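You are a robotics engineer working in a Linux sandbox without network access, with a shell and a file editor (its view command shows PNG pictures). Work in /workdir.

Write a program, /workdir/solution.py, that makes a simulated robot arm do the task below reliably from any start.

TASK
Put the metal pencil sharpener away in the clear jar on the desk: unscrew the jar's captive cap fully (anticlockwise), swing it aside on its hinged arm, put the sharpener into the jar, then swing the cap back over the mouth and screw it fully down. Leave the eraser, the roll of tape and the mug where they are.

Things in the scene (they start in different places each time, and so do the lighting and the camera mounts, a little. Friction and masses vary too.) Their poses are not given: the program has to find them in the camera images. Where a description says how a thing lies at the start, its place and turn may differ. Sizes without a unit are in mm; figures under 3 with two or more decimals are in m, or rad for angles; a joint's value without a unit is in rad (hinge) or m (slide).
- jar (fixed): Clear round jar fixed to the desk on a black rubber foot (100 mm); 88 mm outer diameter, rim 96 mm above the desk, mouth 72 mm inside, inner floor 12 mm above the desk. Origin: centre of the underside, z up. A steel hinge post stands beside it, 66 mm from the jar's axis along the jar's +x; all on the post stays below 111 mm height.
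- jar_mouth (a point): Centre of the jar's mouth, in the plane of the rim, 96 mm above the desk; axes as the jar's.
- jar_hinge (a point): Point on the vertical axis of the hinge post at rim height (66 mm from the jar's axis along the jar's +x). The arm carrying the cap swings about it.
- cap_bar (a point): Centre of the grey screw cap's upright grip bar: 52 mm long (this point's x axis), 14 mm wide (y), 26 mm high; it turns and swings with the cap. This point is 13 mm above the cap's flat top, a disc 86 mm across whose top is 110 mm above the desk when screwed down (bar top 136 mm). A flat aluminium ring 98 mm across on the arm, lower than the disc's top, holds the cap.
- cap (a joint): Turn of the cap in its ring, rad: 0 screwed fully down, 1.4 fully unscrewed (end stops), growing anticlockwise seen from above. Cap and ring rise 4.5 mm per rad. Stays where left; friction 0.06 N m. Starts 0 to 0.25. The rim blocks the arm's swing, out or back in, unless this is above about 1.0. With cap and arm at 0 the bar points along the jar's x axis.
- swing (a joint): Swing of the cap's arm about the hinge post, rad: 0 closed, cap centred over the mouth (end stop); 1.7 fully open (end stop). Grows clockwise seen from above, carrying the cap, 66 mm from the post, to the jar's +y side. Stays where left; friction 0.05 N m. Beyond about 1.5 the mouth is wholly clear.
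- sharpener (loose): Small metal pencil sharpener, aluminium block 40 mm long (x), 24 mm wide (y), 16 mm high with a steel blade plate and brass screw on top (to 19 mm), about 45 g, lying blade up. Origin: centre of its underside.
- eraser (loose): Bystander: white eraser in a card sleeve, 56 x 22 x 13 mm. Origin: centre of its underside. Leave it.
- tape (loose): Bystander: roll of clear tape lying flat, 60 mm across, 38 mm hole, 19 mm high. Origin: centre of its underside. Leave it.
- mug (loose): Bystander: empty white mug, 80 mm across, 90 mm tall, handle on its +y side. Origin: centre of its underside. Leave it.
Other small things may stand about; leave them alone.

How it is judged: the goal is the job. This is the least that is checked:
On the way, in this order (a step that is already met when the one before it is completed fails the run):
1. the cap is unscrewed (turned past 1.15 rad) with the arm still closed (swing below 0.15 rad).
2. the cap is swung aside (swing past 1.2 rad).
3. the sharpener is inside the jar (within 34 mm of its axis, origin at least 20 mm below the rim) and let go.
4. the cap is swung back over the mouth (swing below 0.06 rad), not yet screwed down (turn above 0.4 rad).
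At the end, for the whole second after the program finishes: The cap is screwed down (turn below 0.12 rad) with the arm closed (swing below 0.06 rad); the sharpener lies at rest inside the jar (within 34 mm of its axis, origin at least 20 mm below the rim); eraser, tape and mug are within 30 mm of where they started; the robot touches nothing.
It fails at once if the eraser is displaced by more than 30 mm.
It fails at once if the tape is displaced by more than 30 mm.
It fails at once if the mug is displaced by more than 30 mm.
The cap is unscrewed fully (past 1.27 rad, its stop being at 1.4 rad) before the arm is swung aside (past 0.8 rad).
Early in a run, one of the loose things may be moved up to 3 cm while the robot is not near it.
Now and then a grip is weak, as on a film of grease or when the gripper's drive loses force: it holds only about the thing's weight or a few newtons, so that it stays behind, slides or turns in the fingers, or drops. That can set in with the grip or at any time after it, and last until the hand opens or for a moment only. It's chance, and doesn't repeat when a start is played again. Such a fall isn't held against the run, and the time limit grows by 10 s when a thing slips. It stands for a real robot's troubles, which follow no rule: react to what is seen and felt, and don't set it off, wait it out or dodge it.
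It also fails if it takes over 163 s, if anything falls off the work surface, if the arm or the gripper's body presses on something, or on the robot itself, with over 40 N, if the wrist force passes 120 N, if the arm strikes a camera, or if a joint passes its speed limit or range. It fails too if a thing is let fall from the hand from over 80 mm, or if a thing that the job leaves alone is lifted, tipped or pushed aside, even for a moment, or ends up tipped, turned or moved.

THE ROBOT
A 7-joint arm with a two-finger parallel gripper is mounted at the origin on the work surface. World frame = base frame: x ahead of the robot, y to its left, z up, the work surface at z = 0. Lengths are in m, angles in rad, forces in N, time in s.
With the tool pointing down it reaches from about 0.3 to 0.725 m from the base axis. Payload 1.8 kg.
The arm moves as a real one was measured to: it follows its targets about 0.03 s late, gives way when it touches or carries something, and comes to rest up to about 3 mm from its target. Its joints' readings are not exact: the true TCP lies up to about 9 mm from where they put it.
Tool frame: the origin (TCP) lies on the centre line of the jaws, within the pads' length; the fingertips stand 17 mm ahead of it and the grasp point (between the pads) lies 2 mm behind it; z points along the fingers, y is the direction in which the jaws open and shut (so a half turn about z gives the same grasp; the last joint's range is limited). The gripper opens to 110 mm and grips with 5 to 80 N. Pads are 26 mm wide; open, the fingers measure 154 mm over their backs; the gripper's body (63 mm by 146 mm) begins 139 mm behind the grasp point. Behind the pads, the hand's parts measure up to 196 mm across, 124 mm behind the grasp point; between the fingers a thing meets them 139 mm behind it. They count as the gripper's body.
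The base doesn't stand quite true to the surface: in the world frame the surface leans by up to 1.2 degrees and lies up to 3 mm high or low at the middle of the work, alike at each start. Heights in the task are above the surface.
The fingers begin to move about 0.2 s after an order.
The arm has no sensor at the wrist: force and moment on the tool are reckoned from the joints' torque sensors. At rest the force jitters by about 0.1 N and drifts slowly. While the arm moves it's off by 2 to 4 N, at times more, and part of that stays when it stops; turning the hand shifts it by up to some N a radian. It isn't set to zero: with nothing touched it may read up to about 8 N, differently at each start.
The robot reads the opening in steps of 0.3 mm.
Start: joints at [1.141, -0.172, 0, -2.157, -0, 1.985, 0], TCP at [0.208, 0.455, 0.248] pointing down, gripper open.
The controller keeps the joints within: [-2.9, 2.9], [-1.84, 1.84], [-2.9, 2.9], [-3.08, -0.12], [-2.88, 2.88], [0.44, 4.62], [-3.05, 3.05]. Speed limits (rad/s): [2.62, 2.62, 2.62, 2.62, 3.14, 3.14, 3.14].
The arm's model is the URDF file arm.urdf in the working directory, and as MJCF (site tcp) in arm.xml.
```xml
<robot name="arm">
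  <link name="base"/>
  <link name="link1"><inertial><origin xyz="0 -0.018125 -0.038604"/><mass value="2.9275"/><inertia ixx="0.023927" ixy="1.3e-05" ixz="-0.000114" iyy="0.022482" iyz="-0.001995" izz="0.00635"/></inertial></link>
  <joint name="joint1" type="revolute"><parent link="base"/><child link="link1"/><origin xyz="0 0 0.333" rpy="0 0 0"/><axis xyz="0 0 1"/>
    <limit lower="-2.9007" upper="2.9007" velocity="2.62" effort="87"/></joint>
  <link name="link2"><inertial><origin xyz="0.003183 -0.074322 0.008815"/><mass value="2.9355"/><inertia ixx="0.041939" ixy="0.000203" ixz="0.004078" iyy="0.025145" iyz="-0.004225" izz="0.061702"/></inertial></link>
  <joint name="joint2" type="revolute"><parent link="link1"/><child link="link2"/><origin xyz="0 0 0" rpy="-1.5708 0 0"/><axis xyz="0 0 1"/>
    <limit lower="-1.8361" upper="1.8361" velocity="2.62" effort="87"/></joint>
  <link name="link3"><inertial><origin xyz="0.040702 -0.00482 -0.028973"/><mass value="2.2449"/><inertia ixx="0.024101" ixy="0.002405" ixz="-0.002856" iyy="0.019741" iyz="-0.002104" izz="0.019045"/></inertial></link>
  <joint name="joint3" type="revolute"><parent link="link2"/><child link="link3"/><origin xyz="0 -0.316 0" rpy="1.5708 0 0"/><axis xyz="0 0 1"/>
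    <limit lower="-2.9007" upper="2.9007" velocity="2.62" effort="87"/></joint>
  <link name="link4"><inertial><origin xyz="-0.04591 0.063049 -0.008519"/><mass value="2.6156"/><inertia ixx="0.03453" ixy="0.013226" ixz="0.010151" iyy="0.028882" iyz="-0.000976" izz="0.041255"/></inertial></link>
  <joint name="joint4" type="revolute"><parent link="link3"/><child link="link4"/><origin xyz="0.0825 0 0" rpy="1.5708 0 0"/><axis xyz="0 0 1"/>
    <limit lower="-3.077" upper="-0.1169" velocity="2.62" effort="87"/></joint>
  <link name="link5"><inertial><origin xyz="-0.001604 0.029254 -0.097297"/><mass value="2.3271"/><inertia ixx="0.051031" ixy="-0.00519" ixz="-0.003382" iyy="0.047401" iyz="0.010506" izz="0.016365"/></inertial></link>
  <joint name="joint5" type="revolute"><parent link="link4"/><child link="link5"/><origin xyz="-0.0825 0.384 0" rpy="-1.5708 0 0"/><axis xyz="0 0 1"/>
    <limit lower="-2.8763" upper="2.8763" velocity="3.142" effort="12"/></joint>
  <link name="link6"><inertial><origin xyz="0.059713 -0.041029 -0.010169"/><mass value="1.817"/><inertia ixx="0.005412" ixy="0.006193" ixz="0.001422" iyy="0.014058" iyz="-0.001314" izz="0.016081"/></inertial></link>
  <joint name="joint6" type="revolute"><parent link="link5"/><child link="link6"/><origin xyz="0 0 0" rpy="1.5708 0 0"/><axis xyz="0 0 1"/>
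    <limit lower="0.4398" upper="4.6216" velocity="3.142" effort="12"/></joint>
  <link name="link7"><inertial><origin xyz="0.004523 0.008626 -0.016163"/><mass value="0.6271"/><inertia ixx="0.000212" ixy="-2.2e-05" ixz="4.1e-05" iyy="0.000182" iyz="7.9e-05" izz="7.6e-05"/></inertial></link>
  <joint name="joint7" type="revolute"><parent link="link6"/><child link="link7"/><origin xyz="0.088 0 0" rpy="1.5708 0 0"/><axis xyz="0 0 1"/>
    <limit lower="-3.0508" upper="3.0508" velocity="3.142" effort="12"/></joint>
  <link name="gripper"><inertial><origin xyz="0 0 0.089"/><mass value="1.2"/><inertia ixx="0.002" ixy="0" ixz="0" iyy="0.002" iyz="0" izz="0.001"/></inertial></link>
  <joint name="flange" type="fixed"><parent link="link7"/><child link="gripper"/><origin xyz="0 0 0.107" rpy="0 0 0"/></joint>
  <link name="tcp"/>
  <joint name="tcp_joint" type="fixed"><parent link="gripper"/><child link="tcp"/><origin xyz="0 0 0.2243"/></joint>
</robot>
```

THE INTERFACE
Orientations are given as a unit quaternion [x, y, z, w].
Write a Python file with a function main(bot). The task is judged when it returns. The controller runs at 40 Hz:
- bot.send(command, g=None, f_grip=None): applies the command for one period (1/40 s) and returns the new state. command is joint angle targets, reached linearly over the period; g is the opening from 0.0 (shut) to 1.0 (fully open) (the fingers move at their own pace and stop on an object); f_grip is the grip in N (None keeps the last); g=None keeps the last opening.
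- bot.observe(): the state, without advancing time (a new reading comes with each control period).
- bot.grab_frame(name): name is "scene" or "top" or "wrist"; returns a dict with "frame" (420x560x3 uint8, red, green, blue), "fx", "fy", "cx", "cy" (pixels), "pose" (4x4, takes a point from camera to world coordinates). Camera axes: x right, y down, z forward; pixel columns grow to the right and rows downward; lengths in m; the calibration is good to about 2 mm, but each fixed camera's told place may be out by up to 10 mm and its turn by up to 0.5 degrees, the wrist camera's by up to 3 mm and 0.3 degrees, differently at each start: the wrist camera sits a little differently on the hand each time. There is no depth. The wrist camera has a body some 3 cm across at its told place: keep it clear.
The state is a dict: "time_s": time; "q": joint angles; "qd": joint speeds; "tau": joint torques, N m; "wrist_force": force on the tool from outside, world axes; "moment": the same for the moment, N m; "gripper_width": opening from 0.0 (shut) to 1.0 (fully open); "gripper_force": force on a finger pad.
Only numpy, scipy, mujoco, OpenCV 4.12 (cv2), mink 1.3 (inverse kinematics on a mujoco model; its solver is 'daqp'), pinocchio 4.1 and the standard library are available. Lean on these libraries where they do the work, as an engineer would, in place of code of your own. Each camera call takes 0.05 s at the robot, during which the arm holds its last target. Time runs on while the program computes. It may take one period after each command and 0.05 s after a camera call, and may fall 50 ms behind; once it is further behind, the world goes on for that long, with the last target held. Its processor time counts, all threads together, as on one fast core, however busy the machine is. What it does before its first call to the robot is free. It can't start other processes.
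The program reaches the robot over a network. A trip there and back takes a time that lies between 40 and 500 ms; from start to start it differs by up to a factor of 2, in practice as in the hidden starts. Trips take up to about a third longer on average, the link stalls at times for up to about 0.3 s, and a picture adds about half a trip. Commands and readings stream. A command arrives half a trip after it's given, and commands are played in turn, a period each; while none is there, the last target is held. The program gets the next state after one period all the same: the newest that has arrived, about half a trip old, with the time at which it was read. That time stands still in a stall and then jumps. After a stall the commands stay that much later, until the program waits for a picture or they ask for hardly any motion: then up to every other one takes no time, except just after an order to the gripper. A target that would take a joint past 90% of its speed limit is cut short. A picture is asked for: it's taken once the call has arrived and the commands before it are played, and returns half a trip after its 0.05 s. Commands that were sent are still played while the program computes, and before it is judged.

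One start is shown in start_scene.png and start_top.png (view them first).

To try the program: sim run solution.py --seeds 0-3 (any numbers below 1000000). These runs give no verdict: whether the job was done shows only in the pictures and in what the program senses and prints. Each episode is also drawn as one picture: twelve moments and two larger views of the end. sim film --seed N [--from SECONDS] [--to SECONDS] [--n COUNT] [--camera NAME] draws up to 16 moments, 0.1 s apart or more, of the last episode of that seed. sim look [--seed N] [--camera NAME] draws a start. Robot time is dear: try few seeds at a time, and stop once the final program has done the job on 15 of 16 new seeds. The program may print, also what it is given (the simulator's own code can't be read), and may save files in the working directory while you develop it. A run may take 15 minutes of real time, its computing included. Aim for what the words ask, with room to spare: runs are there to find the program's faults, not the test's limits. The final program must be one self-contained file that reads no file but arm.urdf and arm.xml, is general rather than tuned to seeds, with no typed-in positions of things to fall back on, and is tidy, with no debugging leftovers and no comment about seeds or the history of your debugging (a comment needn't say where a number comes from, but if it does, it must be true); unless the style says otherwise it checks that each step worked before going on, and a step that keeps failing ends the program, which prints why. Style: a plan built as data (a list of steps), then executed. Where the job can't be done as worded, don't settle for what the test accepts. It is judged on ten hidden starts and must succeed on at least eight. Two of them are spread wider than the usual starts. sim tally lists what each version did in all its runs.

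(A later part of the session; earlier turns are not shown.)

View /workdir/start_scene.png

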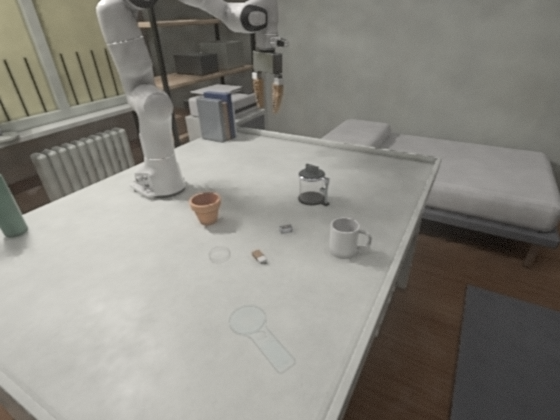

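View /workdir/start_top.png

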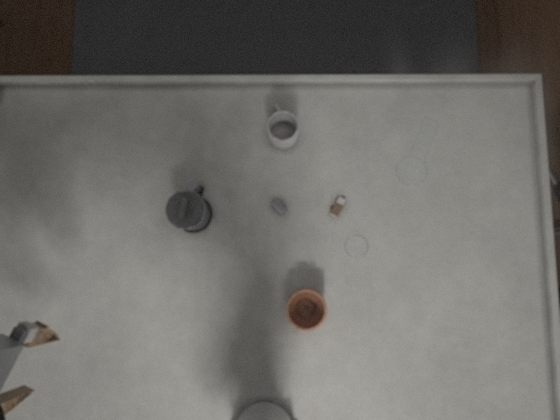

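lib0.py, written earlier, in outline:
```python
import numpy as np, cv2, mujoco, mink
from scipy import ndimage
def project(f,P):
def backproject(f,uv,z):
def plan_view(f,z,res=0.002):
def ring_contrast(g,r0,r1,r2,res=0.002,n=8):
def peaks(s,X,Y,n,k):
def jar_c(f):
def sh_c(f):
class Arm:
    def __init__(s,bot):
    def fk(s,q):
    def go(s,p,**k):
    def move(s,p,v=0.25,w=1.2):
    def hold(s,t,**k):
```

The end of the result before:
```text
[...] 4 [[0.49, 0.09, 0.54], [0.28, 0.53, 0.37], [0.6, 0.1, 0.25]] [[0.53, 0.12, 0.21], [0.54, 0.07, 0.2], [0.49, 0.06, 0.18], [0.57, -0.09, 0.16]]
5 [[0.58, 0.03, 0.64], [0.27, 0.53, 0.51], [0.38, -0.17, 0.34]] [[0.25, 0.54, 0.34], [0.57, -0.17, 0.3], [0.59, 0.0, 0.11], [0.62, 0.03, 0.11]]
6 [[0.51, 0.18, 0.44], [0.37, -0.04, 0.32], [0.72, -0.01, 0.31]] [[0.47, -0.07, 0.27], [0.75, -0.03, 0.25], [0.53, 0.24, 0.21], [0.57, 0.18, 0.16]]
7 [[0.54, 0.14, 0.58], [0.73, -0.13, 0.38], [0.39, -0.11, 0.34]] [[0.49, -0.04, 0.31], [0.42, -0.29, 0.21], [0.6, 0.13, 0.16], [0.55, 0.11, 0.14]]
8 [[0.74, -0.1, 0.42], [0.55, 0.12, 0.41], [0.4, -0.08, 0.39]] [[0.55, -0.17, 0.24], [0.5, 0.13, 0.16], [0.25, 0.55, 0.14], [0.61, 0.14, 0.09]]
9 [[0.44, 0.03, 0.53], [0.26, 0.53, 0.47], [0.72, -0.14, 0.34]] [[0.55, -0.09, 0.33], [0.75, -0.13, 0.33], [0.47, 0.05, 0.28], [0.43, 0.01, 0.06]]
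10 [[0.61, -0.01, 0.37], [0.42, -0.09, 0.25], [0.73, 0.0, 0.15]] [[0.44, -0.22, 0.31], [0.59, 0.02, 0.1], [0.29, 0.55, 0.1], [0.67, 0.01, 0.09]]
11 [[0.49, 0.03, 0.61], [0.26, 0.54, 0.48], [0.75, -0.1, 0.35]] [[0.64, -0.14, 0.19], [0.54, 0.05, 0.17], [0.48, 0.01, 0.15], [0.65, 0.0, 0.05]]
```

```bash
cd /workdir; (cat lib0.py; cat <<'E'
import pickle,time
def main(bot):
    a=Arm(bot); o={}
    o['top']=bot.grab_frame('top'); o['scene']=bot.grab_frame('scene'); o['w0']=a.look()
    j=jar_c(o['top'])[0]; print(j)
    sc=[c for c in sh_c(o['top']) if np.hypot(*(c[:2]-j[:2]))>0.1 and c[1]<0.4 and c[0]<0.7]
    a.move([j[0]-0.05,j[1],0.22,0]); o['j0']=a.look()
    a.move([j[0],j[1],0.18,0]); o['j1']=a.look()
    a.move([j[0],j[1],0.18,1.4]); o['j2']=a.look()
    s=sc[0] if sc else np.array([0.64,-0.08])
    a.move([s[0]-0.06,s[1],0.19,0]); o['s0']=a.look()
    a.move([s[0]-0.03,s[1],0.125,0]); o['s1']=a.look()
    for k in ('w0','j0','j1','j2','s0','s1'):
        f=o[k]; print(k,f['s']['time_s'],(np.linalg.inv(f['T'])@f['pose'])[:3,3],f['T'][:3,3]-f['p'][:3],f['s']['wrist_force'],f['s']['moment'])
    pickle.dump(o,open('d/a_%d_%d.pkl'%(j[0]*1000,j[1]*1000),'wb'))
E
) > p1.py; sim run p1.py --seeds 0-2; ls d
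```

```text
seed 0: ran (18.73 s, 0.08 s of it while the program computed)
  peaks (forces smoothed over 0.04 s; joint_speed as a share of its limit): {'wrist_N': 4.81, 'joint_speed': 0.36}
  printed:
    [0.57   0.126  0.4412]
    w0 2.7417 [ 0.0769  0.0248 -0.2033] [-0.0002 -0.0005 -0.0005] [ 1.8169  2.2092 -3.2582] [ 0.2977 -0.4347 -0.1469]
    j0 7.1167 [ 0.0769  0.0248 -0.2033] [-0.0004 -0.0001 -0.0009] [ 4.7271  0.1392 -3.9589] [-0.1263 -0.7936 -0.2111]
    j1 8.6667 [ 0.0758  0.025  -0.2074] [-0.0004 -0.     -0.001 ] [ 4.0868 -1.1373 -2.435 ] [-0.2665 -0.717  -0.2048]
    j2 11.8167 [ 0.0769  0.0248 -0.2033] [-0.0004  0.     -0.0008] [-1.1558  2.2535 -4.7226] [ 0.2663 -0.0136 -0.0802]
    s0 15.075 [ 0.0769  0.0248 -0.2033] [-0.0005  0.0001 -0.0008] [ 3.7875 -1.2457 -3.3418] [-0.3581 -0.6509 -0.1907]
    s1 16.8667 [ 0.0769  0.0248 -0.2076] [-0.0007 -0.0002 -0.0009] [ 4.526  -0.0292 -3.2866] [-0.1583 -0.7867 -0.2029]
seed 1: ran (17.82 s, 0.07 s of it while the program computed)
  peaks (forces smoothed over 0.04 s; joint_speed as a share of its limit): {'wrist_N': 4.75, 'joint_speed': 0.38}
  printed:
    [0.538  0.242  0.6996]
    w0 2.3833 [ 0.0769  0.0248 -0.2032] [-0.0002 -0.0005 -0.0005] [-0.0635 -2.7745 -0.552 ] [-0.0981  0.0325 -0.1411]
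    j0 5.9583 [ 0.0769  0.0247 -0.2033] [-0.0004 -0.0002 -0.0009] [-3.4168 -1.6064  0.8068] [-0.0225  0.0082 -0.2229]
    j1 7.5417 [ 0.0773  0.0245 -0.2063] [-0.0004  0.     -0.0009] [-3.9779 -3.0139  0.1852] [-0.0433  0.0578 -0.3256]
    j2 10.5417 [ 0.0769  0.0248 -0.2033] [-0.0003 -0.0001 -0.0008] [-0.4186 -1.9465 -0.4361] [-0.1084  0.0181 -0.0583]
    s0 14.2833 [ 0.0769  0.0247 -0.2033] [ 0.0006 -0.0001 -0.0008] [-1.787  -1.2072 -0.8823] [-0.0049  0.0865 -0.1511]
    s1 16.0167 [ 0.0766  0.0247 -0.2031] [-0.001  -0.0002 -0.0008] [-3.0893 -3.1966 -1.2827] [-0.0374  0.1511 -0.322 ]
seed 2: ran (16.04 s, 0.12 s of it while the program computed)
  peaks (forces smoothed over 0.04 s; joint_speed as a share of its limit): {'wrist_N': 4.21, 'joint_speed': 0.36}
  printed:
    [0.558  0.162  0.5513]
    w0 2.0083 [ 0.0769  0.0248 -0.2032] [-0.0002 -0.0005 -0.0005] [-0.2634 -0.239  -2.8706] [ 0.1256  0.1726 -0.0239]
    j0 5.7083 [ 0.0772  0.0261 -0.2032] [-0.0004  0.     -0.001 ] [-1.6641 -1.3308 -2.1909] [ 0.2546 -0.1269 -0.1252]
    j1 7.1333 [ 0.0777  0.0247 -0.2058] [-0.0006 -0.0003 -0.0013] [-1.2355 -1.4694 -1.9346] [ 0.2385 -0.1276 -0.079 ]
    j2 9.9917 [ 0.0769  0.0248 -0.2033] [-0.0005 -0.     -0.0009] [ 0.1389 -1.4619 -3.3121] [ 0.0845  0.2372 -0.1033]
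    s0 12.8583 [ 0.0768  0.0249 -0.2033] [-0.0004  0.0002 -0.0009] [-0.6745 -2.1982 -3.1352] [ 0.3341 -0.0982 -0.0308]
    s1 14.35 [ 0.0769  0.0248 -0.2075] [-0.0007  0.0002 -0.0009] [ 0.1075 -0.9538 -3.7751] [ 0.3685 -0.0792  0.0193]
seed 0 drawn, picture: /workdir/pics/film_4_0.png
seed 1 drawn, picture: /workdir/pics/film_4_1.png
seed 2 drawn, picture: /workdir/pics/film_4_2.png
3 run
a_538_242.pkl
a_558_162.pkl
a_570_126.pkl
p0.pkl
```

```bash
cd /workdir; python -c "
import cv2,numpy as np,pickle,glob
R=[];S=[]
for n in ['570_126','538_242','558_162']:
    o=pickle.load(open(f'd/a_{n}.pkl','rb'))
    R.append(np.hstack([o[k]['frame'][...,::-1] for k in ('j0','j1','j2')]))
    S.append(np.hstack([o[k]['frame'][...,::-1] for k in ('s0','s1')]))
cv2.imwrite('m.png',np.vstack(R));cv2.imwrite('m2.png',cv2.resize(np.vstack(S),None,fx=1.4,fy=1.4,interpolation=cv2.INTER_CUBIC))"
```

View /workdir/m.png

View /workdir/m2.png

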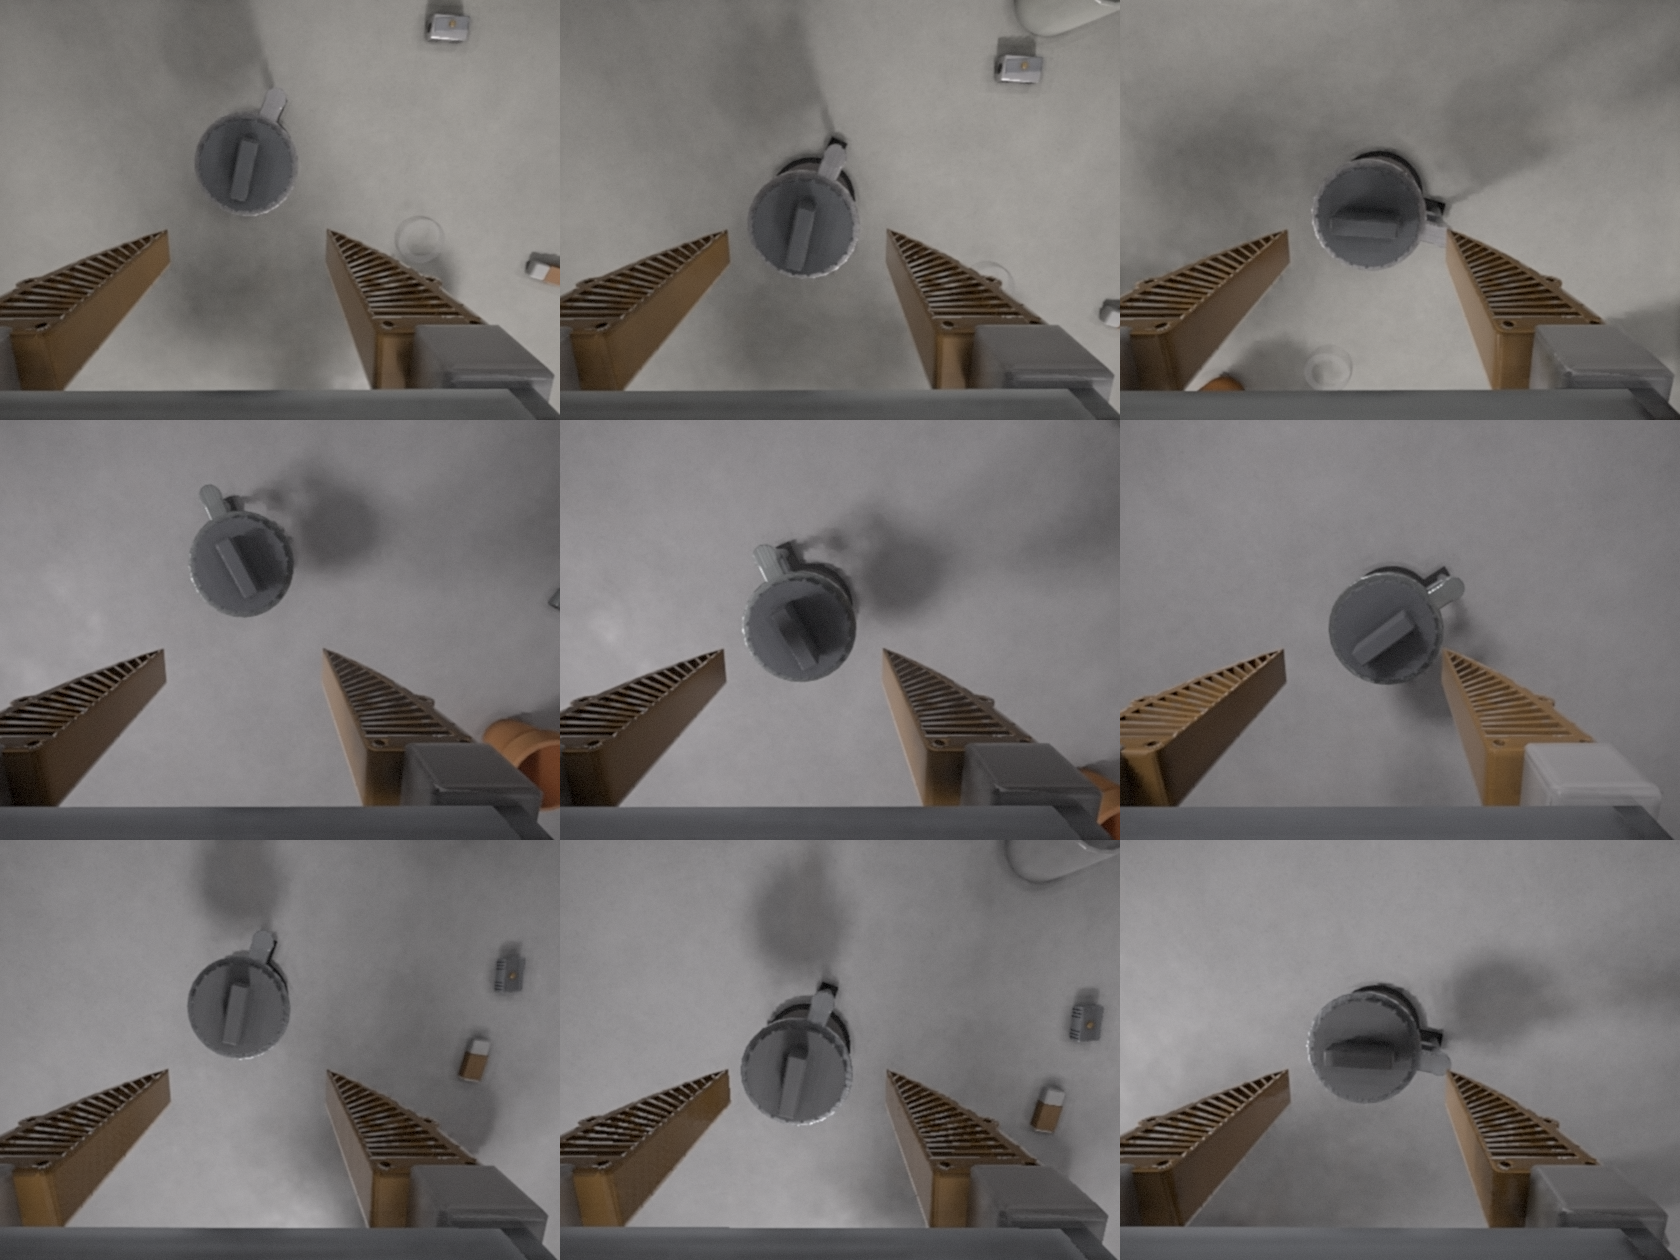

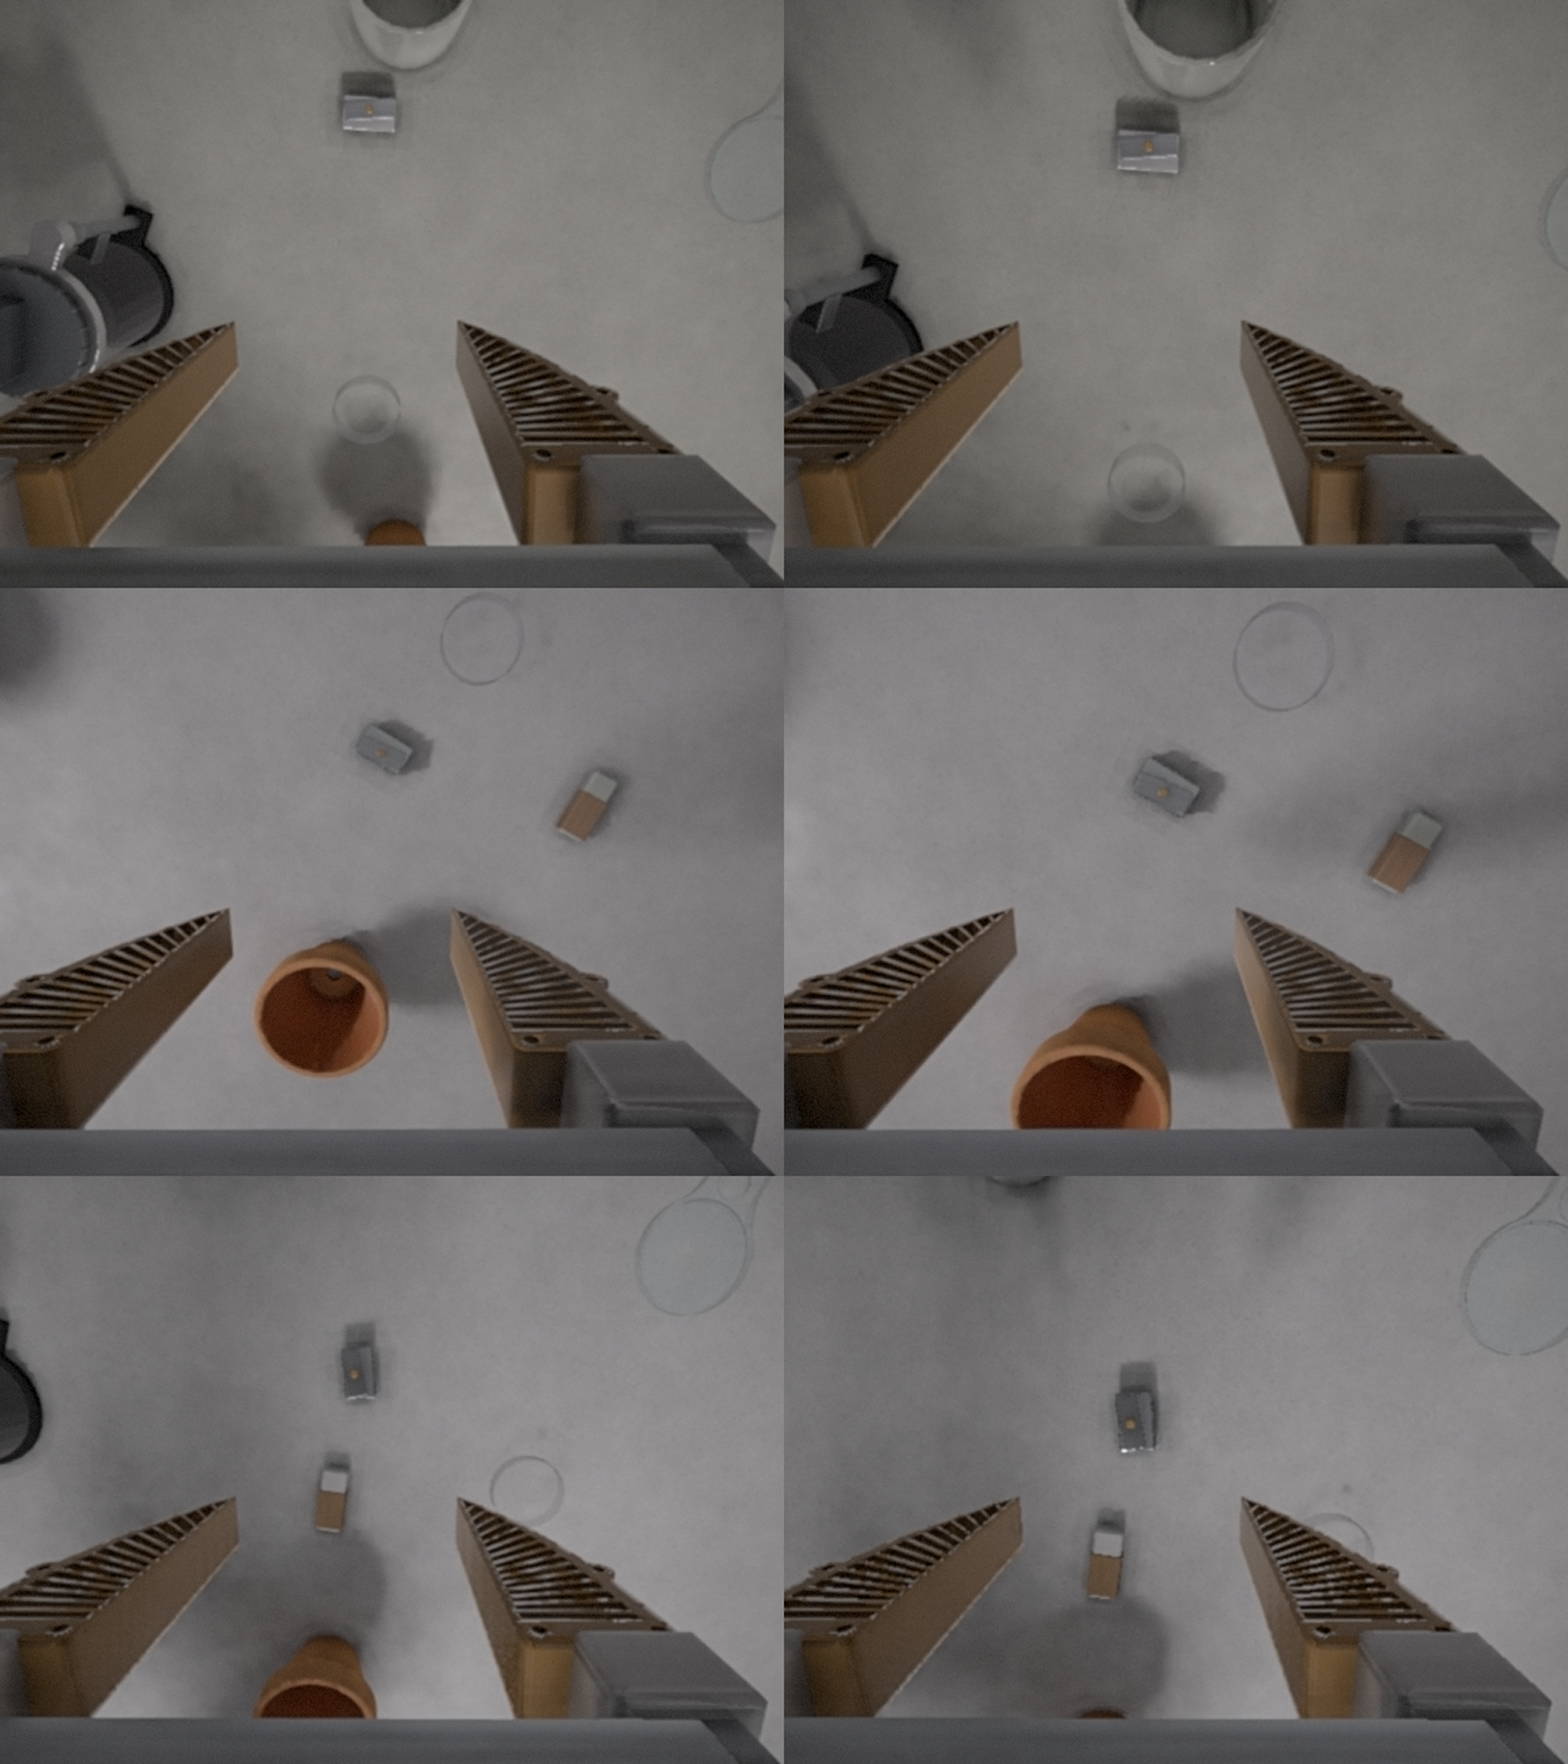

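```bash
cd /workdir; cat > t1.py <<'E'
from lib0 import *; import pickle
def rect(f,c,z,h,res):
    g=np.arange(h,-h,-res); X,Y=np.meshgrid(c[0]+g,c[1]+g,indexing='ij')
    uv=project(f,np.stack([X,Y,X*0+z],-1)).astype(np.float32)
    im=cv2.remap(f['frame'],uv[...,0],uv[...,1],cv2.INTER_CUBIC)[...,::-1]
    return np.clip(im*1.5,0,255).astype(np.uint8)
R=[];S=[]
for n in ['570_126','538_242','558_162']:
    o=pickle.load(open(f'd/a_{n}.pkl','rb')); c=o['j1']['p']
    R.append(np.hstack([rect(o[k],c,0.11,0.09,0.0003) for k in ('j0','j1','j2')]))
    f=o['s1']; c=backproject(f,{'570_126':(260,108),'538_242':(273,142),'558_162':(251,176)}[n],0.016); print(c)
    S.append(np.hstack([rect(o[k],c,0.016,0.045,0.0002) for k in ('s0','s1')]))
cv2.imwrite('m.png',np.vstack(R));cv2.imwrite('m2.png',np.vstack(S))
E
python t1.py
```

View /workdir/m.png

View /workdir/m2.png

```text
[ 0.7099 -0.0866  0.016 ]
[ 0.5029 -0.1521  0.016 ]
[ 0.5813 -0.143   0.016 ]
```

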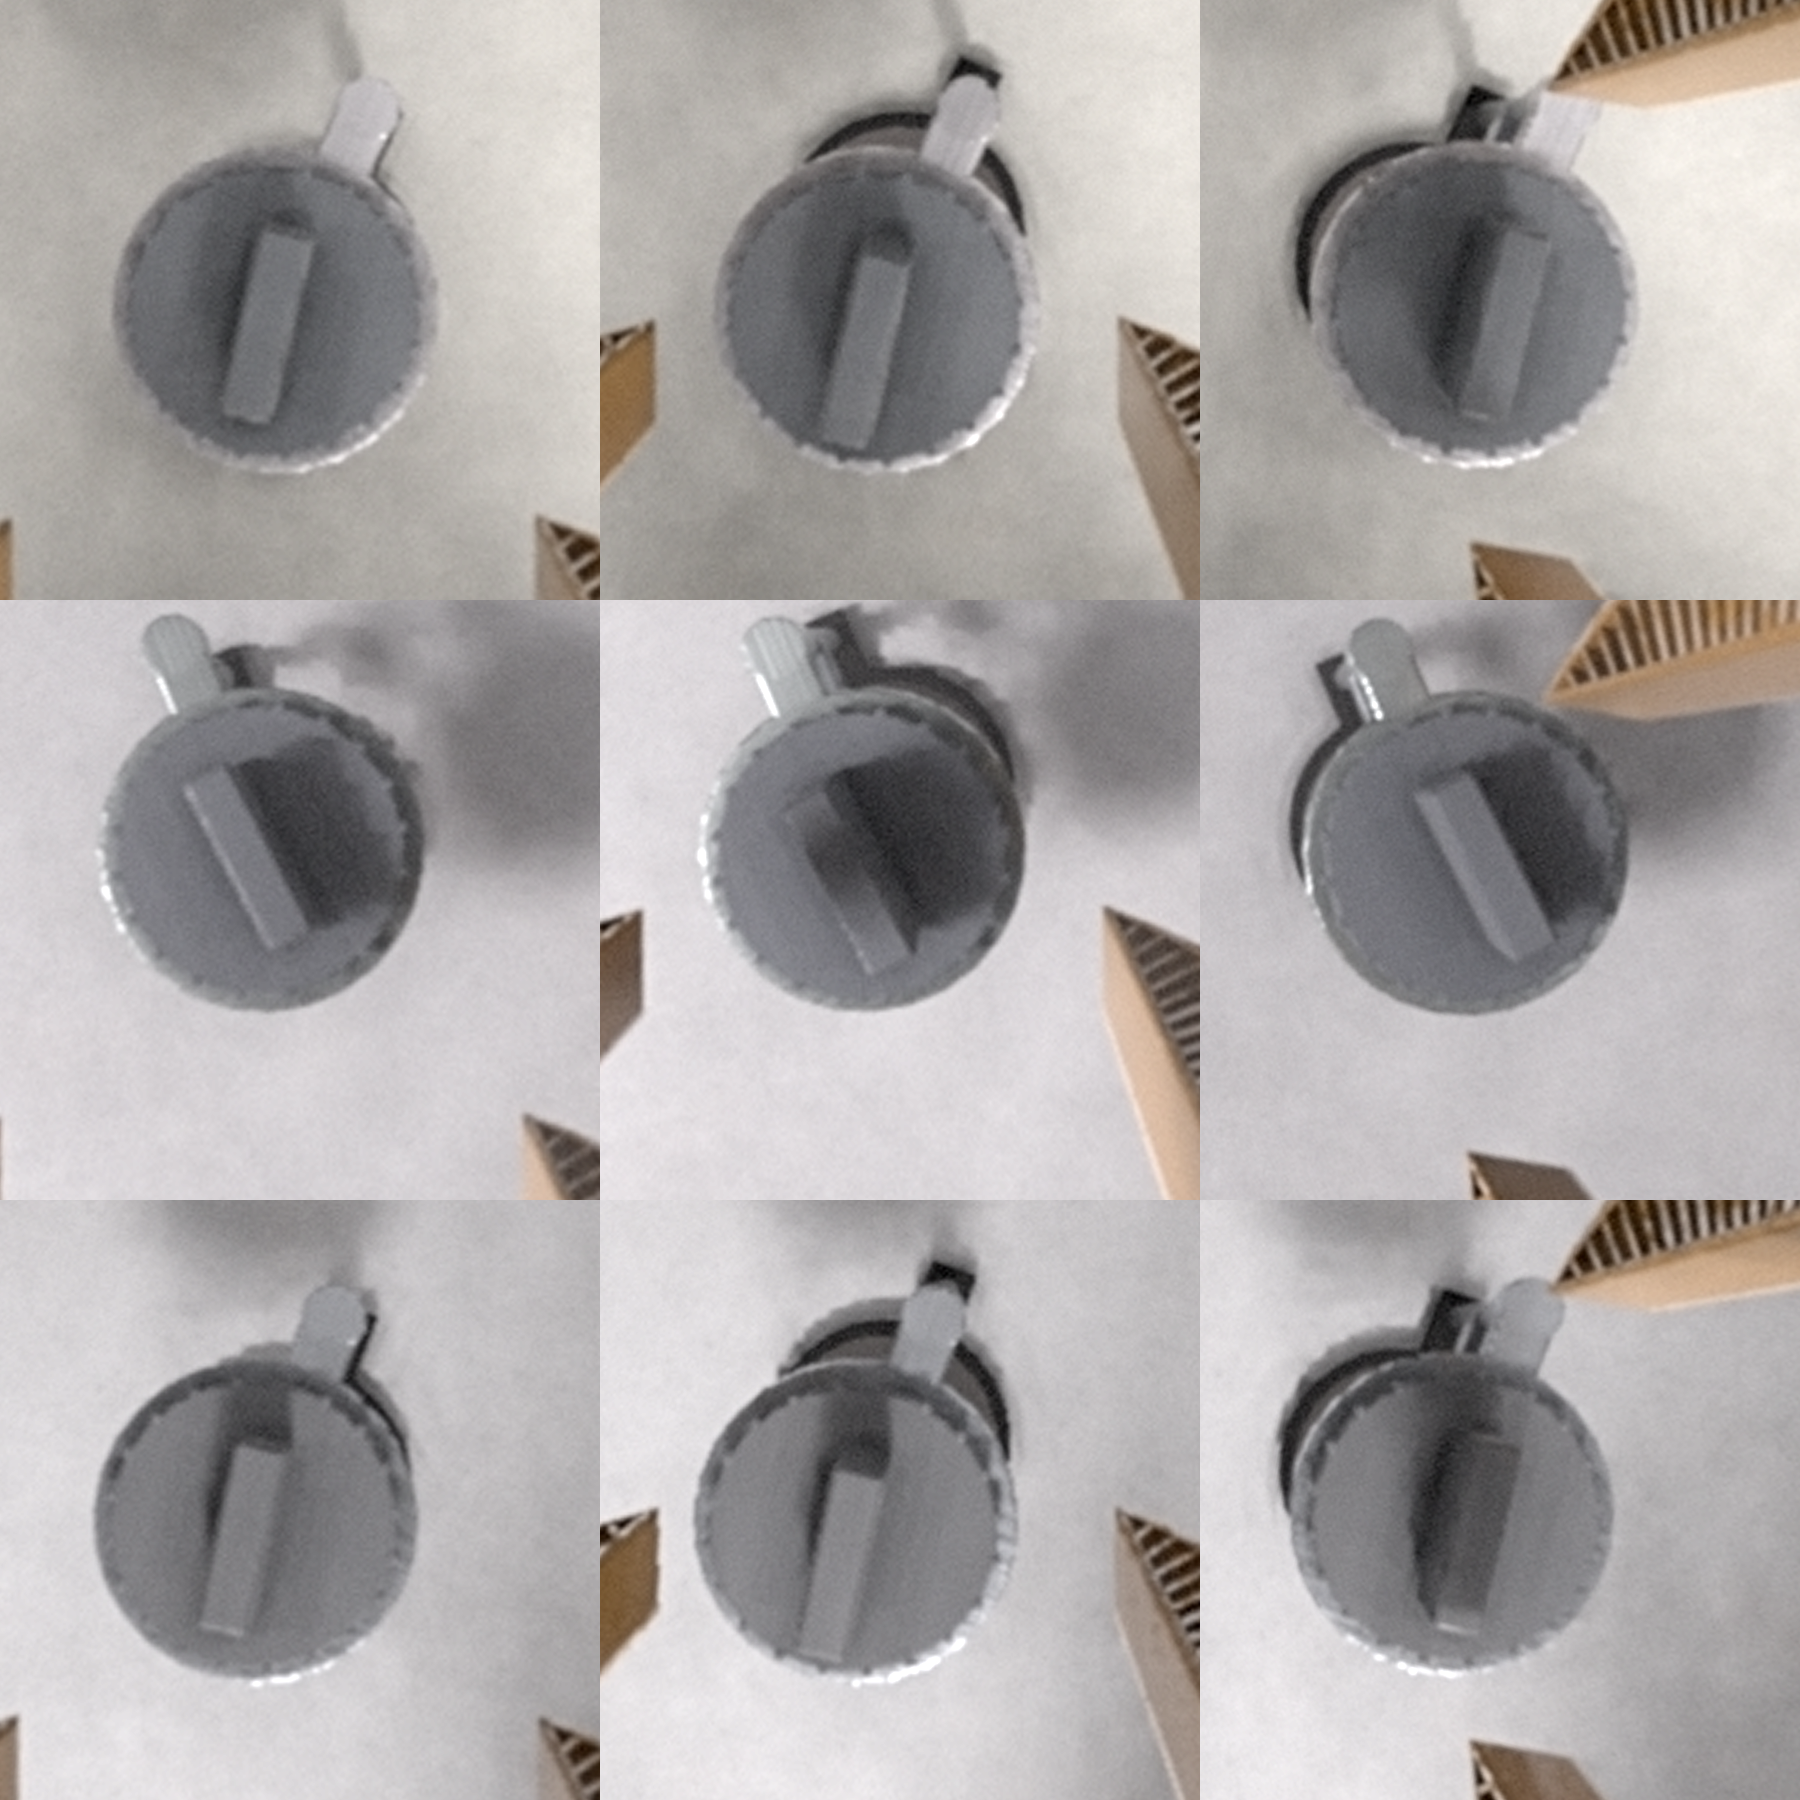

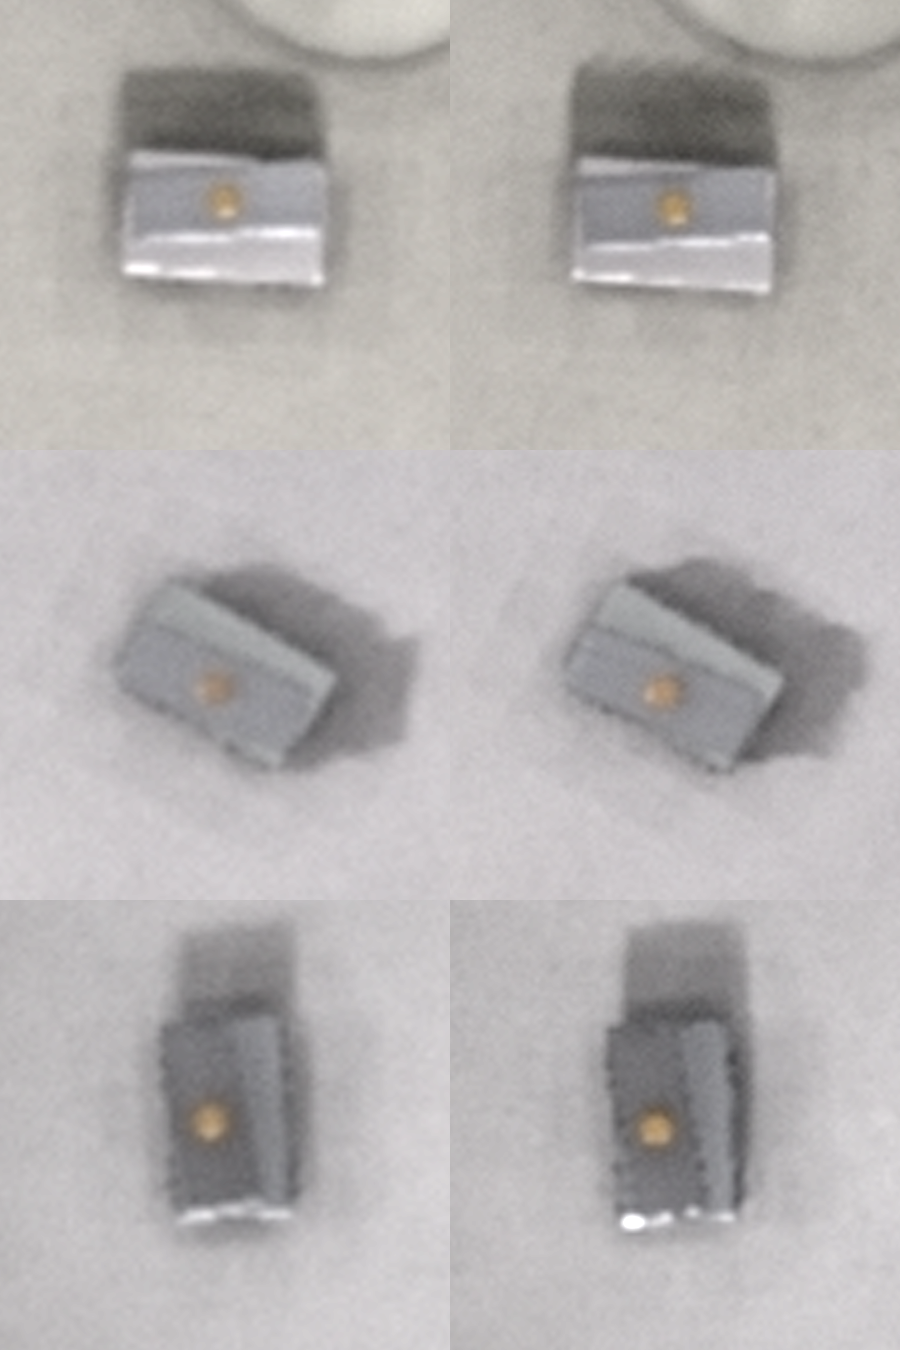

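```bash
cd /workdir; cat > t2.py <<'E'
from lib0 import *; import pickle
o=pickle.load(open('d/p0.pkl','rb')); a=pickle.load(open('d/a_570_126.pkl','rb'))
M=np.linalg.inv(a['w0']['T'])@a['w0']['pose']; print(M.round(5).tolist())
R=[]
for f in (o['w2'],a['j0']):
    f=dict(f,pose=M)
    Z,Y=np.meshgrid(np.arange(0.03,-0.13,-0.0002),np.arange(-0.11,0.11,0.0002),indexing='ij')
    uv=project(f,np.stack([Z*0+0.013,Y,Z],-1)).astype(np.float32)
    im=np.ascontiguousarray(np.clip(cv2.remap(f['frame'],uv[...,0],uv[...,1],cv2.INTER_CUBIC)[...,::-1]*1.5,0,255).astype(np.uint8))
    im[::50,:,1]=200; im[:,::50,1]=200
    R.append(im)
cv2.imwrite('m.png',np.vstack(R))
R=[]
for n in ['570_126','538_242','558_162']:
    a=pickle.load(open(f'd/a_{n}.pkl','rb')); f=dict(a['j0'],pose=M)
    uv=project(f,[[0.013,-0.055,0.017],[0.013,0.055,0.017],[-0.013,-0.055,0.017],[-0.013,0.055,0.017]]); print(uv,f['fx'],f['cx'],f['cy'])
    im=cv2.resize(f['frame'][215:275,140:360,::-1],None,fx=8,fy=8,interpolation=cv2.INTER_CUBIC)
    for p in uv: cv2.circle(im,(int((p[0]-140+.5)*8),int((p[1]-215+.5)*8)),3,(0,0,255),-1)
    R.append(im)
cv2.imwrite('m2.png',np.vstack(R))
E
python t2.py
```

View /workdir/m.png

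View /workdir/m2.png

```text
[[-0.00031, -0.97371, -0.22779, 0.07689], [1.0, -0.00035, 0.00014, 0.02477], [-0.00022, -0.22779, 0.97371, -0.20327], [0.0, 0.0, 0.0, 1.0]]
[[165.1893 227.6594]
 [323.51   227.6021]
 [168.0959 262.7411]
 [322.4256 262.6829]] 329.6258104186692 280.0416759082787 210.29038410572983
[[165.1893 227.6594]
 [323.51   227.6021]
 [168.0959 262.7411]
 [322.4256 262.6829]] 329.6258104186692 280.0416759082787 210.29038410572983
[[165.1893 227.6594]
 [323.51   227.6021]
 [168.0959 262.7411]
 [322.4256 262.6829]] 329.6258104186692 280.0416759082787 210.29038410572983
```

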